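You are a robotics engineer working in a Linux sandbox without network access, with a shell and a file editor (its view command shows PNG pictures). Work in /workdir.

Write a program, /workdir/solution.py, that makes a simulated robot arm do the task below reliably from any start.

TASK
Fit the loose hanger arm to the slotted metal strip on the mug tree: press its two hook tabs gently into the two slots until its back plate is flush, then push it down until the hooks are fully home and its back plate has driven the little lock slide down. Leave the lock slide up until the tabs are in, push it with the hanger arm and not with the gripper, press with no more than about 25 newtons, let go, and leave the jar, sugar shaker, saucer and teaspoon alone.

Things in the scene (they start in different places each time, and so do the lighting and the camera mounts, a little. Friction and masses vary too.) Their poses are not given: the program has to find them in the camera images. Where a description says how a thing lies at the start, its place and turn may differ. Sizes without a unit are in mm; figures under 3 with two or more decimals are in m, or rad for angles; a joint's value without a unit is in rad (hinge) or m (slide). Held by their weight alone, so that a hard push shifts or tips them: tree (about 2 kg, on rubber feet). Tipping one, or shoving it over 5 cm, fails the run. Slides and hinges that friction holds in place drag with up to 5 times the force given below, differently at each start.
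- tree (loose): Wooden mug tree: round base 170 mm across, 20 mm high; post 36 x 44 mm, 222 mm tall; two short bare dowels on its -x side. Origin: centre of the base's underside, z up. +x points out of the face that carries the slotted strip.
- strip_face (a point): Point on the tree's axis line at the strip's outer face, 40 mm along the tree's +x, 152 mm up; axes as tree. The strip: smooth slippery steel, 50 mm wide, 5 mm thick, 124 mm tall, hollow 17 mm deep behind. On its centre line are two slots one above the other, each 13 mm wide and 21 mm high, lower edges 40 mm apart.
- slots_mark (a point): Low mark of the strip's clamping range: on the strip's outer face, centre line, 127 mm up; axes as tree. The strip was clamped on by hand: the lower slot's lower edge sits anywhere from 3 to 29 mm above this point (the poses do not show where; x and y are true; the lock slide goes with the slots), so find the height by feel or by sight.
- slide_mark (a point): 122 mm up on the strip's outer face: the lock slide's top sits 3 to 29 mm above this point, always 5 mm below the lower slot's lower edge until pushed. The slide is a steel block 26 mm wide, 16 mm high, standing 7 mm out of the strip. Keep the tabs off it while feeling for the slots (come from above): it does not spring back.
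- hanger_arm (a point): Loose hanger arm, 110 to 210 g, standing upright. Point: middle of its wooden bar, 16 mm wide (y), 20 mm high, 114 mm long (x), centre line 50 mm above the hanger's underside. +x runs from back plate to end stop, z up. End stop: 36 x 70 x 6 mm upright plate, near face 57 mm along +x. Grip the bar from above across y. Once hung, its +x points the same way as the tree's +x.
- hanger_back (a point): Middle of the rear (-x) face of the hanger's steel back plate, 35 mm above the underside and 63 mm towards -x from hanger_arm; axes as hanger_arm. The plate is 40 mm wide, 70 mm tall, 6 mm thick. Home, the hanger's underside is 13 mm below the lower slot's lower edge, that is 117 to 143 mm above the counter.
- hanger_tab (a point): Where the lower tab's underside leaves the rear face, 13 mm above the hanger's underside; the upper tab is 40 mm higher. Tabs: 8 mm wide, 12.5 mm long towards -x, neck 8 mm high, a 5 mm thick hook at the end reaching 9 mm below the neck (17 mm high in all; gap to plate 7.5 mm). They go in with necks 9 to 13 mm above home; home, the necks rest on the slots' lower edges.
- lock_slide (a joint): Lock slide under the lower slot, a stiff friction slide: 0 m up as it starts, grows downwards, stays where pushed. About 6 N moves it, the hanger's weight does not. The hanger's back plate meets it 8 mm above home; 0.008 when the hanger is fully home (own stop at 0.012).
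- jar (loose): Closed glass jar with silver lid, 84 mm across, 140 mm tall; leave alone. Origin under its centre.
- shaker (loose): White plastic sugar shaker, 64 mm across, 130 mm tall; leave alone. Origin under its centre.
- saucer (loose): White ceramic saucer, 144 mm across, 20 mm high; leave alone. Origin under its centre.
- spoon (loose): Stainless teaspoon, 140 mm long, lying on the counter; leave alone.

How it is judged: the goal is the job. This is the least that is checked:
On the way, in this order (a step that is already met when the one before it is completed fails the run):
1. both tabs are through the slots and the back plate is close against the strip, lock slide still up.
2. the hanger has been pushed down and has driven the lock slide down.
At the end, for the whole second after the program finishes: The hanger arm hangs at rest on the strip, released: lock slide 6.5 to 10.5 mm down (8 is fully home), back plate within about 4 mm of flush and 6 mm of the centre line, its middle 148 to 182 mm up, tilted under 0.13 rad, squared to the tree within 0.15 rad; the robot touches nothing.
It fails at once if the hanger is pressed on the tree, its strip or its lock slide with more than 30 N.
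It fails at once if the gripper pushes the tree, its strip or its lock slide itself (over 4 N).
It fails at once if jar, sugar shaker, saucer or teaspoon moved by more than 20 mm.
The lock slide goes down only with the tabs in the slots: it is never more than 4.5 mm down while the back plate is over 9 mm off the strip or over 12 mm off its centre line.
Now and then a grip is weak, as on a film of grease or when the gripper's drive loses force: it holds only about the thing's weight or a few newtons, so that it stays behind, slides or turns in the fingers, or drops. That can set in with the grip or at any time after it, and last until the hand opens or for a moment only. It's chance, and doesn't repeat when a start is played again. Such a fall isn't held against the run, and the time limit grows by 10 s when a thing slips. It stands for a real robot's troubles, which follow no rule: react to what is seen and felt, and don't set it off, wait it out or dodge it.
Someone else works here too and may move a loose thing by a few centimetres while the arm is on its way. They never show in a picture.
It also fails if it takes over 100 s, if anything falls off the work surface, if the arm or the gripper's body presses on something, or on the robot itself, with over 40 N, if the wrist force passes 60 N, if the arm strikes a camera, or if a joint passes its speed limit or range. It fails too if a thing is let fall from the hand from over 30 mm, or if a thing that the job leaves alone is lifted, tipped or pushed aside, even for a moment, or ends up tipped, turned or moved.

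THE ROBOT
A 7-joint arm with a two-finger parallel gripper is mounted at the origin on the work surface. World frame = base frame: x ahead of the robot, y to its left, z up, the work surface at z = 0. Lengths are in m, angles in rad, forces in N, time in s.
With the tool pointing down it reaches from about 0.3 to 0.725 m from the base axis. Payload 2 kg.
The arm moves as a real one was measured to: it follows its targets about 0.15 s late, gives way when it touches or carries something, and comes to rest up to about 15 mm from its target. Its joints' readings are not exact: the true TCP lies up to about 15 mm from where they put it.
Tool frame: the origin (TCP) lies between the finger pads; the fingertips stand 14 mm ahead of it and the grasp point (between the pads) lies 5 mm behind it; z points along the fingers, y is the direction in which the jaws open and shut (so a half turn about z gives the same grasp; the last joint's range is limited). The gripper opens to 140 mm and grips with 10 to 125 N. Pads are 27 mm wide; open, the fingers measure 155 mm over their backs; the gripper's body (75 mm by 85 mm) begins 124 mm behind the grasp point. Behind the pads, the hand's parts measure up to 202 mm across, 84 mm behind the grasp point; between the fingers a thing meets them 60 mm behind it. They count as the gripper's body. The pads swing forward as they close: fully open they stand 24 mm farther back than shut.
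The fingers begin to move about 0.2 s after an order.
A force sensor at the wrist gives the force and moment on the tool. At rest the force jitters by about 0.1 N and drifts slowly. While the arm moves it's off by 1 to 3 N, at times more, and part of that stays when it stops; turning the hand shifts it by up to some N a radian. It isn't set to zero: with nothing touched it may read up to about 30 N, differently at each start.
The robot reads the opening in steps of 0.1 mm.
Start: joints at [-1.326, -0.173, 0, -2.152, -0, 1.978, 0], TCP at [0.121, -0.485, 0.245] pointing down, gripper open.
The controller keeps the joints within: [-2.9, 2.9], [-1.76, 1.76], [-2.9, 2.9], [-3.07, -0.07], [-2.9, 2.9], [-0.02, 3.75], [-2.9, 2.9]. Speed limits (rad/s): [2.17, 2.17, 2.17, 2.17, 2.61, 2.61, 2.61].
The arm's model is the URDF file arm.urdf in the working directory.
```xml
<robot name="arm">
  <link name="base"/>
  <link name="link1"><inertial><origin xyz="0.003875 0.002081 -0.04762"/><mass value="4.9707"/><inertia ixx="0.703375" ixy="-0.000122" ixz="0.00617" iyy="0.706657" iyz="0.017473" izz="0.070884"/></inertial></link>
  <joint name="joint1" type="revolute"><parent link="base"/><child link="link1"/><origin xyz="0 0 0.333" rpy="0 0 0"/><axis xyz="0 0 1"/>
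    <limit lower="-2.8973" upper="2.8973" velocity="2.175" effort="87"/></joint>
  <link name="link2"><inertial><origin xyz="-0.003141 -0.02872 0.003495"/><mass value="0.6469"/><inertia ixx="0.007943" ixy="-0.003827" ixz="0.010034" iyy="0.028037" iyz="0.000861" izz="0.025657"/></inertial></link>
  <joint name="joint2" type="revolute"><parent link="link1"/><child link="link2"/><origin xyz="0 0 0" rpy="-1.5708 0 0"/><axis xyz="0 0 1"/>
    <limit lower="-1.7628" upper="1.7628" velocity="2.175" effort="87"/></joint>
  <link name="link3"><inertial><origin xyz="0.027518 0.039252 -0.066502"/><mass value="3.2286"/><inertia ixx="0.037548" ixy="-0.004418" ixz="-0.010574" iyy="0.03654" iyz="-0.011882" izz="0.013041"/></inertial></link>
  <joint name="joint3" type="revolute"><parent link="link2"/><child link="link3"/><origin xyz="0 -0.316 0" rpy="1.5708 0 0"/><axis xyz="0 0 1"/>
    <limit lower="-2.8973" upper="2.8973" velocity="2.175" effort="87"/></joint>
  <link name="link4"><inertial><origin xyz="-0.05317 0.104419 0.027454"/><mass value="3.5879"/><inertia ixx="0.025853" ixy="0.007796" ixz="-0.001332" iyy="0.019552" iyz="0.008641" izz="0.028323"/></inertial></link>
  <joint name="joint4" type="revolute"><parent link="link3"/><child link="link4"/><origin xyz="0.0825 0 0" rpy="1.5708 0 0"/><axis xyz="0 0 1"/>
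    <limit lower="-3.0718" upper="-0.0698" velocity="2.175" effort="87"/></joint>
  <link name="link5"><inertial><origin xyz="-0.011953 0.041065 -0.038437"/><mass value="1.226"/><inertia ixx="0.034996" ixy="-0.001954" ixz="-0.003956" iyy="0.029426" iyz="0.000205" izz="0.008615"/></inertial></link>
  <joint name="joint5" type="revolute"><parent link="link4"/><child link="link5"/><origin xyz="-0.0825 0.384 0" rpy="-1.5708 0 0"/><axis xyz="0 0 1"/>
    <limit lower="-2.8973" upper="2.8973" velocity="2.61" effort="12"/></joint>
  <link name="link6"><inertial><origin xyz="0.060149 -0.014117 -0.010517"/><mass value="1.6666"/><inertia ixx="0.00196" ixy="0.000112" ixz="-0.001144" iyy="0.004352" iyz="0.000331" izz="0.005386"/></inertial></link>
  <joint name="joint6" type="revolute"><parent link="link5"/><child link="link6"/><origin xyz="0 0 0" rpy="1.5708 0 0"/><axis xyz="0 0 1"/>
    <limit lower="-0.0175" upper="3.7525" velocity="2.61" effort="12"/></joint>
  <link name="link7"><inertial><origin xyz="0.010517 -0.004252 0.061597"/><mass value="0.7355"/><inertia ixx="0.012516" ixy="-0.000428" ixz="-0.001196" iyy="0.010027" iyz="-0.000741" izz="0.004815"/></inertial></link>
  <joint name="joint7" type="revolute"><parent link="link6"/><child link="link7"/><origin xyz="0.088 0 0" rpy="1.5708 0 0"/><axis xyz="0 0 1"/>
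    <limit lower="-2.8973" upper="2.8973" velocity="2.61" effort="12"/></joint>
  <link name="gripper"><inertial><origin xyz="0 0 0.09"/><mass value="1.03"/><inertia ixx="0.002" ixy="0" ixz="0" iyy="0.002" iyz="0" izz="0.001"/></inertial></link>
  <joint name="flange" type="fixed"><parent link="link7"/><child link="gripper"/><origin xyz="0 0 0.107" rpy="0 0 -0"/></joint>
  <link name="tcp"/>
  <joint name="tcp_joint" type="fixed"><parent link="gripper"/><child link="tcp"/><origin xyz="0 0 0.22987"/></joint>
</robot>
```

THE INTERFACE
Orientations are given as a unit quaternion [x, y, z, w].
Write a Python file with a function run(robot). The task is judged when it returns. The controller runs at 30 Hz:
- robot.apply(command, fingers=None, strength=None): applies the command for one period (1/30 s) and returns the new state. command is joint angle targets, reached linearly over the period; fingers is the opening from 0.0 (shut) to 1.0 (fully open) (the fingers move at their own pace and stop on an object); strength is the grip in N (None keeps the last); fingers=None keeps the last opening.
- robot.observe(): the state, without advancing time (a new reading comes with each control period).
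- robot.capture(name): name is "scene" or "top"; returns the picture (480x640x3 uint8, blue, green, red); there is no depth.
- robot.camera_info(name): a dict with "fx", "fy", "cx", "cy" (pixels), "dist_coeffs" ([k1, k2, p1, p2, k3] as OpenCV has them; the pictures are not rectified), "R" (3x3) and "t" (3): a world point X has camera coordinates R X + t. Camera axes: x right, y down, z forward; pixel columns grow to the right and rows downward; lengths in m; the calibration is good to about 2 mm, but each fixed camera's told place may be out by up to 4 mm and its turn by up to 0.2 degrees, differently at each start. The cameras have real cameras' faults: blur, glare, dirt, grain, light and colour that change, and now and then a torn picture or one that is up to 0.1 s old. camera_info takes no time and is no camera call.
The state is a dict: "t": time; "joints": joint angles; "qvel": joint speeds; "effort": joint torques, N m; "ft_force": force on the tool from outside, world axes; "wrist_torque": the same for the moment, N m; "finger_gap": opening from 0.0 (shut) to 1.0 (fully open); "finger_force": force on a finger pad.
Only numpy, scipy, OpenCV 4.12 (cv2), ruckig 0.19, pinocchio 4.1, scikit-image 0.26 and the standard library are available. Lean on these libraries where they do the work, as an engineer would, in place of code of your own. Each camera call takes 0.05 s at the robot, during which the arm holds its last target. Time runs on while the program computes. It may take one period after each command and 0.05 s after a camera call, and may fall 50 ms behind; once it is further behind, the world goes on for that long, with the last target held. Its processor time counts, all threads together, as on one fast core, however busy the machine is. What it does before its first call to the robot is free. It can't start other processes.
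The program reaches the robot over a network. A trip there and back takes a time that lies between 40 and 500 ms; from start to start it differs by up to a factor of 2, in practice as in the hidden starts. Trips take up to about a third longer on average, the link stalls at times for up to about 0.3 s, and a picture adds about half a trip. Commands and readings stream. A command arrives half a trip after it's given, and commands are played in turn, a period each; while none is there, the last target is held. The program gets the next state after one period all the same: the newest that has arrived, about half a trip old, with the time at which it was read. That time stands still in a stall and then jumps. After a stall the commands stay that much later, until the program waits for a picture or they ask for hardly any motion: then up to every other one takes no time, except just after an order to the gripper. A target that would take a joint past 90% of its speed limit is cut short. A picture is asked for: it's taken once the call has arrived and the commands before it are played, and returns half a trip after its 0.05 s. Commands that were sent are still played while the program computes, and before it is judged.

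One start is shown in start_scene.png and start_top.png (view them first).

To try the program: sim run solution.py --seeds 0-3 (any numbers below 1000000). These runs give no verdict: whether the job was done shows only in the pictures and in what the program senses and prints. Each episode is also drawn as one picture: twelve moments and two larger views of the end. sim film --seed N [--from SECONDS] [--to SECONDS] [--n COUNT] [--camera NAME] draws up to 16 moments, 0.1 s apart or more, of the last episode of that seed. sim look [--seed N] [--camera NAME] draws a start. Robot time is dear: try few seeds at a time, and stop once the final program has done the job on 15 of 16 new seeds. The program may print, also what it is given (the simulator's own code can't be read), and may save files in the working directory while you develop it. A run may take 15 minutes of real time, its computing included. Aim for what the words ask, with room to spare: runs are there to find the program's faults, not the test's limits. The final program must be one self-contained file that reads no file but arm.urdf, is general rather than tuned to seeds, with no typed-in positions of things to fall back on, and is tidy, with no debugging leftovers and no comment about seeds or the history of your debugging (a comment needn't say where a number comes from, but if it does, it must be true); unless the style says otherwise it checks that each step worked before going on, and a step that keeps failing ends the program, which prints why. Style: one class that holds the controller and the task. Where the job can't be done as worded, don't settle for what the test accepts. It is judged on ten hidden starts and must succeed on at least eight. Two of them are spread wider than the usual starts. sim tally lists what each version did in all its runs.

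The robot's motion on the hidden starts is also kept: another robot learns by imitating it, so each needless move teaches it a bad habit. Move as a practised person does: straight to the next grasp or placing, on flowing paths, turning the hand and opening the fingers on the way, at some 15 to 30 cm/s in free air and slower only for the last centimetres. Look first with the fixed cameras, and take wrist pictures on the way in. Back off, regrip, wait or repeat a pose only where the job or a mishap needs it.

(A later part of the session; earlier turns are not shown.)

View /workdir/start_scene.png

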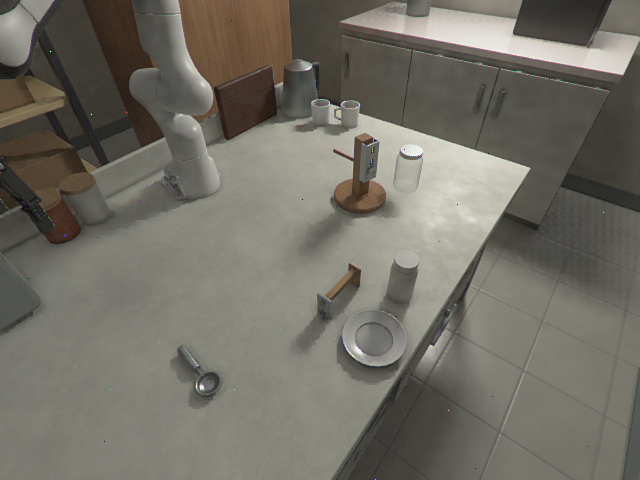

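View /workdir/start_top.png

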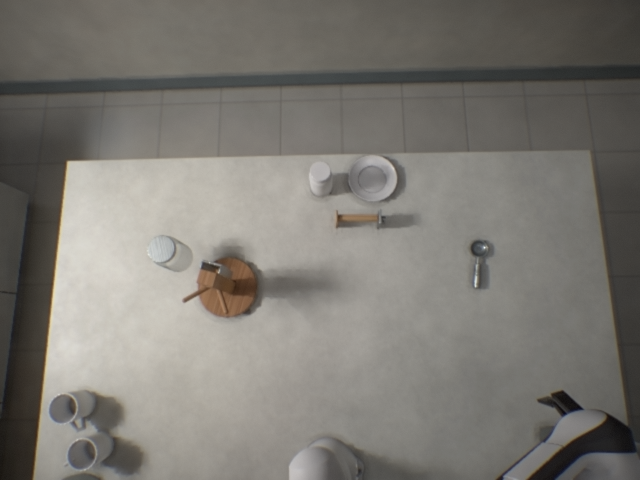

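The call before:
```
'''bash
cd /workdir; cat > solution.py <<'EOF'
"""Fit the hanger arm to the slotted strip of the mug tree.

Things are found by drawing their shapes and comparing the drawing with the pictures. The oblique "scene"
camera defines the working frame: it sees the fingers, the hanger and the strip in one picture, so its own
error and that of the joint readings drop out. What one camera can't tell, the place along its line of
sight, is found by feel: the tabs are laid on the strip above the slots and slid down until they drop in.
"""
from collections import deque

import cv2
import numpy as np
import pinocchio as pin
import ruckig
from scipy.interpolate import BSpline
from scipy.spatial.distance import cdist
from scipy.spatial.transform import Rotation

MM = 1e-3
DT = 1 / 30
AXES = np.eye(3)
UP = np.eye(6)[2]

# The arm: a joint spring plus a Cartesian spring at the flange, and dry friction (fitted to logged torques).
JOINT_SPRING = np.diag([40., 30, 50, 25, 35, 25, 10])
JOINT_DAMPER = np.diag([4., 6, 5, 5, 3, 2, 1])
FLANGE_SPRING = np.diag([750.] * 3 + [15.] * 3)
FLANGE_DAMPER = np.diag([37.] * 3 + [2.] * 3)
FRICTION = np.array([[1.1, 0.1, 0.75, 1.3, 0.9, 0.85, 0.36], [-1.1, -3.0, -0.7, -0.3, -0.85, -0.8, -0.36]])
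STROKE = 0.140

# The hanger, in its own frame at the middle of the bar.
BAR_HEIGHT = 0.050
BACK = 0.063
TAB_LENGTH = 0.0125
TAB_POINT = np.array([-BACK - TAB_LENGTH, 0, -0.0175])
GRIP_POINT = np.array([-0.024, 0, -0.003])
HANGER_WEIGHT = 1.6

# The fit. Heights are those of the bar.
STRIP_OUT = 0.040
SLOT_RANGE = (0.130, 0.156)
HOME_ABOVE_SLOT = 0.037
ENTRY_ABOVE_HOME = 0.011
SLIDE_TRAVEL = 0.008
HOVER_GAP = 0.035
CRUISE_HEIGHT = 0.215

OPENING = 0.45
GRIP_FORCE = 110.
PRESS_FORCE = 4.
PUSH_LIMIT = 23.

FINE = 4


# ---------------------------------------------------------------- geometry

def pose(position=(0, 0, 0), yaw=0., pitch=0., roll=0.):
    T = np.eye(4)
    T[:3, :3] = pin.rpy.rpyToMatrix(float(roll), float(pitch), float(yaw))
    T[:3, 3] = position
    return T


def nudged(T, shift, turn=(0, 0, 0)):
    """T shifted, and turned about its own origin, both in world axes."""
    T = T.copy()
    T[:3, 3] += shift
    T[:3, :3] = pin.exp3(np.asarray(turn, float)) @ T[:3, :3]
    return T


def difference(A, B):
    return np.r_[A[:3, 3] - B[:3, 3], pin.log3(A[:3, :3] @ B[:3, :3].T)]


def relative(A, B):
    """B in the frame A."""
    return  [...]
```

```text
survey [ 0.5047  0.0738 -0.4454  0.1551] [ 0.0062 -0.0025 -0.0075 -0.0015] 0.88 0.84 [ 0.5345 -0.1965  1.4588] [0.9266 0.9709 0.7276 0.8868]
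    0 cpu 0.75 0.02 tilt 0.00 T 4.2 2.7 H 0.24 0.22 vmax 0.74 0.58 q7 1.85 q4 -1.67 [-0.4  0.2  0.  -2.1 -0.   2.3 -1.9] 0.0
survey [ 0.5487 -0.1475  0.4096  0.132 ] [-0.0071  0.0104 -0.0083  0.0037] 0.92 0.95 [0.5634 0.0891 0.525 ] [0.9284 0.9549 0.858  0.8664]
    1 cpu 0.76 0.02 tilt 0.00 T 4.4 1.9 H 0.24 0.22 vmax 0.72 0.52 q7 0.55 q4 -1.49 [ 0.1  0.1  0.  -2.2 -0.   2.3 -0.4] -0.0
survey [ 0.5189  0.0973 -0.3607  0.1482] [ 0.0037  0.0003 -0.0127 -0.0027] 0.92 0.96 [ 0.6412 -0.1224  1.8529] [0.9531 0.9716 0.6061 0.8594]
    2 cpu 0.69 0.02 tilt 0.00 T 4.7 2.8 H 0.24 0.22 vmax 1.19 0.58 q7 2.07 q4 -1.41 [-0.2  0.4  0.  -1.7 -0.   2.1 -2.1] 0.0
survey [ 0.5266 -0.1201  0.0775  0.1433] [-0.0023 -0.0005 -0.017  -0.0076] 0.89 0.96 [0.4305 0.1303 2.4926] [0.9186 0.945  0.5044 0.8968]
    3 cpu 0.66 0.01 tilt 0.00 T 5.2 3.2 H 0.24 0.22 vmax 1.76 0.43 q7 2.24 q4 -1.39 [ 0.3 -0.1  0.  -2.5 -0.   2.3 -2.2] -0.0
survey [0.4563 0.2442 0.3975 0.1414] [ 0.0032 -0.0045  0.1404 -0.0082] 0.74 0.93 [ 0.5851 -0.085   0.3799] [0.8935 0.9543 0.7755 0.8288]
    4 cpu 0.55 0.02 tilt 0.00 T 4.0 2.5 H 0.24 0.22 vmax 0.59 0.27 q7 0.55 q4 -1.63 [-0.2  0.2  0.  -2.1 -0.   2.3 -0.5] 0.0
survey [ 0.5475 -0.2094 -0.1896  0.1566] [-0.0036  0.0024 -0.0194 -0.0042] 0.85 0.96 [0.444  0.2462 3.4716] [0.7561 0.8595 0.8356 0.9195]
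    5 cpu 0.57 0.01 tilt 0.02 T 5.9 4.2 H 0.24 0.22 vmax 1.41 0.74 q7 2.99 q4 -1.14 [-0.8  0.3  1.3 -2.2 -0.3  2.2 -2.7] 0.0
survey [ 0.4874  0.1323 -0.0955  0.1342] [-0.0034 -0.0011 -0.0262 -0.0021] 0.85 0.94 [ 0.5312 -0.176   2.2124] [0.903  0.9558 0.523  0.865 ]
    6 cpu 0.50 0.01 tilt 0.00 T 4.7 3.0 H 0.24 0.22 vmax 0.71 0.57 q7 2.56 q4 -1.67 [-0.3  0.2  0.  -2.1 -0.   2.3 -2.6] 0.0
survey [ 0.436  -0.2154 -0.246   0.1436] [-0.0021 -0.0008 -0.0043 -0.0015] 0.91 0.95 [0.5823 0.0919 5.7148] [0.6198 0.8818 0.8782 0.9666]
    7 cpu 0.73 0.01 tilt 0.00 T 4.3 2.4 H 0.24 0.22 vmax 0.58 0.31 q7 0.76 q4 -1.74 [ 0.2  0.2  0.  -2.1 -0.   2.3  0.8] -0.0
survey [0.487  0.2317 0.3251 0.143 ] [-0.0082  0.0065  0.0866 -0.0069] 0.86 0.95 [ 0.5367 -0.284   5.1327] [0.6827 0.7937 0.9402 0.9532]
    8 cpu 0.57 0.02 tilt 0.00 T 3.3 3.4 H 0.24 0.22 vmax 2.05 0.35 q7 0.69 q4 -1.28 [-0.5  0.2  0.  -2.  -0.   2.2  0.7] 0.0
survey [ 0.3954 -0.2159  0.2682  0.1407] [ 0.0053  0.0001 -0.0129 -0.002 ] 0.91 0.95 [0.6209 0.0292 5.7308] [0.5957 0.8376 0.9316 0.9629]
    9 cpu 0.59 0.02 tilt 0.00 T 4.3 2.1 H 0.24 0.22 vmax 0.6 0.49 q7 0.64 q4 -1.89 [ 0.1  0.3  0.  -2.  -0.   2.2  0.6] -0.0
survey [ 0.448   0.0712 -0.3146  0.1561] [-0.0033 -0.0019 -0.0121  0.0008] 0.9 0.96 [ 0.5127 -0.167   0.6384] [0.9192 0.9673 0.8118 0.9253]
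    10 cpu 0.51 0.01 tilt 0.00 T 3.8 2.2 H 0.24 0.22 vmax 0.91 0.51 q7 0.99 q4 -1.91 [-0.4  0.   0.  -2.3 -0.   2.3 -1. ] 0.0
survey [ 0.5696  0.118  -0.4137  0.1463] [-0.0041  0.0032 -0.0279  0.0019] 0.93 0.86 [ 0.5109 -0.2036  3.195 ] [0.6594 0.9068 0.9449 0.9485]
    11 cpu 0.50 0.01 tilt 0.00 T 3.8 3.3 H 0.24 0.22 vmax 0.58 0.53 q7 2.73 q4 -1.25 [-0.4  0.2  0.  -2.1 -0.   2.3  2.7] 0.0
survey [ 0.5936 -0.2793 -0.294   0.1551] [-0.0059  0.0037 -0.0089 -0.0079] 0.92 0.95 [0.5794 0.2192 4.1138] [0.7628 0.8429 0.9341 0.9537]
    12 cpu 0.55 0.01 tilt 0.20 T 4.7 3.4 H 0.24 0.22 vmax 1.01 0.59 q7 2.65 q4 -1.31 [ 0.4  0.5 -0.  -1.5 -0.1  1.9  2.6] 0.0
survey [ 0.4764 -0.2335 -0.2133  0.1573] [ 0.0021  0.0012 -0.0163 -0.0069] 0.89 0.96 [ 0.5795  0.2001 -0.0901] [0.9296 0.9596 0.7191 0.9021]
    13 cpu 0.53 0.01 tilt 0.00 T 4.6 2.7 H 0.24 0.22 vmax 0.46 0.35 q7 0.47 q4 -1.61 [ 0.3  0.2  0.  -2.  -0.   2.2  0.4] -0.0
survey [ 0.6008 -0.1971  0.3211  0.1471] [-0.0033  0.0027 -0.0048 -0.0056] 0.86 0.96 [0.6248 0.2607 1.9913] [0.8992 0.919  0.4412 0.8909]
    14 cpu 0.54 0.01 tilt 0.10 T 5.5 2.9 H 0.24 0.22 vmax 0.51 0.44 q7 1.74 q4 -1.32 [ 0.3  0.5  0.  -1.6  0.1  2.1 -1.7] 0.01
survey [ 0.4496  0.0981 -0.3982  0.1555] [-0.004   0.0035 -0.0023  0.003 ] 0.89 0.94 [ 0.4876 -0.2435  3.9739] [0.8393 0.9254 0.9158 0.9644]
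    15 cpu 0.49 0.01 tilt 0.00 T 3.4 2.7 H 0.24 0.22 vmax 0.48 0.45 q7 1.89 q4 -1.88 [-0.4  0.1  0.  -2.2 -0.   2.3  1.9] 0.0
survey [ 0.5662 -0.1361 -0.1328  0.151 ] [-0.0075 -0.0032 -0.0209 -0.0081] 0.9 0.96 [0.6769 0.2121 0.5244] [0.8971 0.948  0.8225 0.7487]
    16 cpu 0.56 0.01 tilt 0.00 T 4.9 2.4 H 0.24 0.22 vmax 0.87 0.45 q7 0.23 q4 -1.17 [ 0.3  0.5  0.  -1.6 -0.   2.1 -0.2] -0.0
survey [ 0.6242  0.1274 -0.0915  0.1294] [-0.0061  0.005  -0.0199  0.0077] 0.81 0.96 [ 0.5196 -0.1275  5.6512] [0.5325 0.869  0.9133 0.9714]
    17 cpu 0.49 0.01 tilt 0.15 T 3.6 2.6 H 0.24 0.22 vmax 3.35 0.7 q7 0.55 q4 -1.2 [-0.2 -0.1 -0.  -2.5 -0.1  2.5  0.5] -0.01
survey [ 0.6135 -0.2018 -0.3822  0.1389] [-0.0061  0.0039 -0.0089 -0.0007] 0.92 0.96 [0.531  0.254  5.8629] [0.5212 0.9079 0.9147 0.9445]
    18 cpu 0.53 0.01 tilt 0.17 T 4.7 3.2 H 0.24 0.22 vmax 2.26 0.5 q7 1.15 q4 -1.13 [ 0.6  0.1 -0.  -2.2 -0.2  2.4  1.1] -0.0
survey [ 0.4826 -0.1016 -0.3952  0.1549] [ 0.0033  0.0031 -0.0134 -0.0046] 0.9 0.95 [0.4496 0.1127 1.9476] [0.9234 0.945  0.4276 0.9051]
    19 cpu 0.49 0.02 tilt 0.00 T 4.9 3.1 H 0.24 0.22 vmax 1.79 0.43 q7 1.75 q4 -1.53 [ 0.2 -0.1  0.  -2.5 -0.   2.3 -1.8] -0.0
survey [ 0.5352 -0.1593  0.0222  0.1434] [-0.0045  0.0018  0.0013  0.0007] 0.92 0.96 [0.5109 0.1042 1.135 ] [0.922  0.9463 0.6689 0.8887]
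    20 cpu 0.53 0.01 tilt 0.00 T 4.6 2.4 H 0.24 0.22 vmax 0.49 0.37 q7 0.97 q4 -1.48 [ 0.2 -0.   0.  -2.3 -0.   2.3 -1. ] -0.0
survey [ 0.4799  0.0812 -0.3714  0.1486] [ 0.0047  0.0022 -0.0086 -0.0019] 0.74 0.94 [ 0.6085 -0.1417 -0.0335] [0.8946 0.9466 0.6839 0.8334]
    21 cpu 0.50 0.01 tilt 0.00 T 3.9 1.8 H 0.24 0.22 vmax 0.56 0.39 q7 0.43 q4 -1.85 [-0.2  0.3  0.  -2.  -0.   2.2 -0.2] 0.0
survey [ 0.5195 -0.1924  0.1323  0.1459] [-0.0014 -0.0024 -0.015  -0.0068] 0.87 0.9 [0.4316 0.1033 4.8566] [0.4626 0.8284 0.7886 0.8531]
    22 cpu 0.55 0.01 tilt 0.00 T 4.1 2.8 H 0.24 0.22 vmax 0.59 0.5 q7 1.72 q4 -1.54 [ 0.3 -0.2  0.  -2.5  0.   2.3  1.7] 0.0
survey [ 0.5048  0.0893 -0.3487  0.1429] [-0.0011 -0.0029 -0.0169 -0.002 ] 0.89 0.95 [ 0.6582 -0.1121  2.06  ] [0.9291 0.9615 0.4867 0.8556]
    23 cpu 0.51 0.01 tilt 0.00 T 4.9 2.8 H 0.24 0.22 vmax 0.72 0.59 q7 2.26 q4 -1.43 [-0.2  0.5  0.  -1.6 -0.   2.1 -2.3] 0.0
survey [ 0.5667 -0.2032 -0.0024  0.1537] [-0.008   0.0089 -0.0046 -0.008 ] 0.91 0.96 [0.4986 0.0091 3.1575] [0.637  0.8947 0.9237 0.9699]
    24 cpu 0.62 0.01 tilt 0.05 T 5.4 3.6 H 0.24 0.22 vmax 2.42 0.58 q7 3.14 q4 -1.08 [-1.3  0.4  1.4 -2.2 -0.4  2.2 -2.8] 0.0
survey [ 0.546   0.0665 -0.0866  0.1357] [-0.0079  0.0068  0.0147  0.004 ] 0.89 0.96 [ 0.533 -0.238  5.006] [0.7143 0.8243 0.9412 0.9703]
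    25 cpu 0.59 0.01 tilt 0.00 T 3.4 2.5 H 0.24 0.22 vmax 0.63 0.28 q7 0.89 q4 -1.47 [-0.4  0.2  0.  -2.1 -0.   2.3  0.9] 0.0
```

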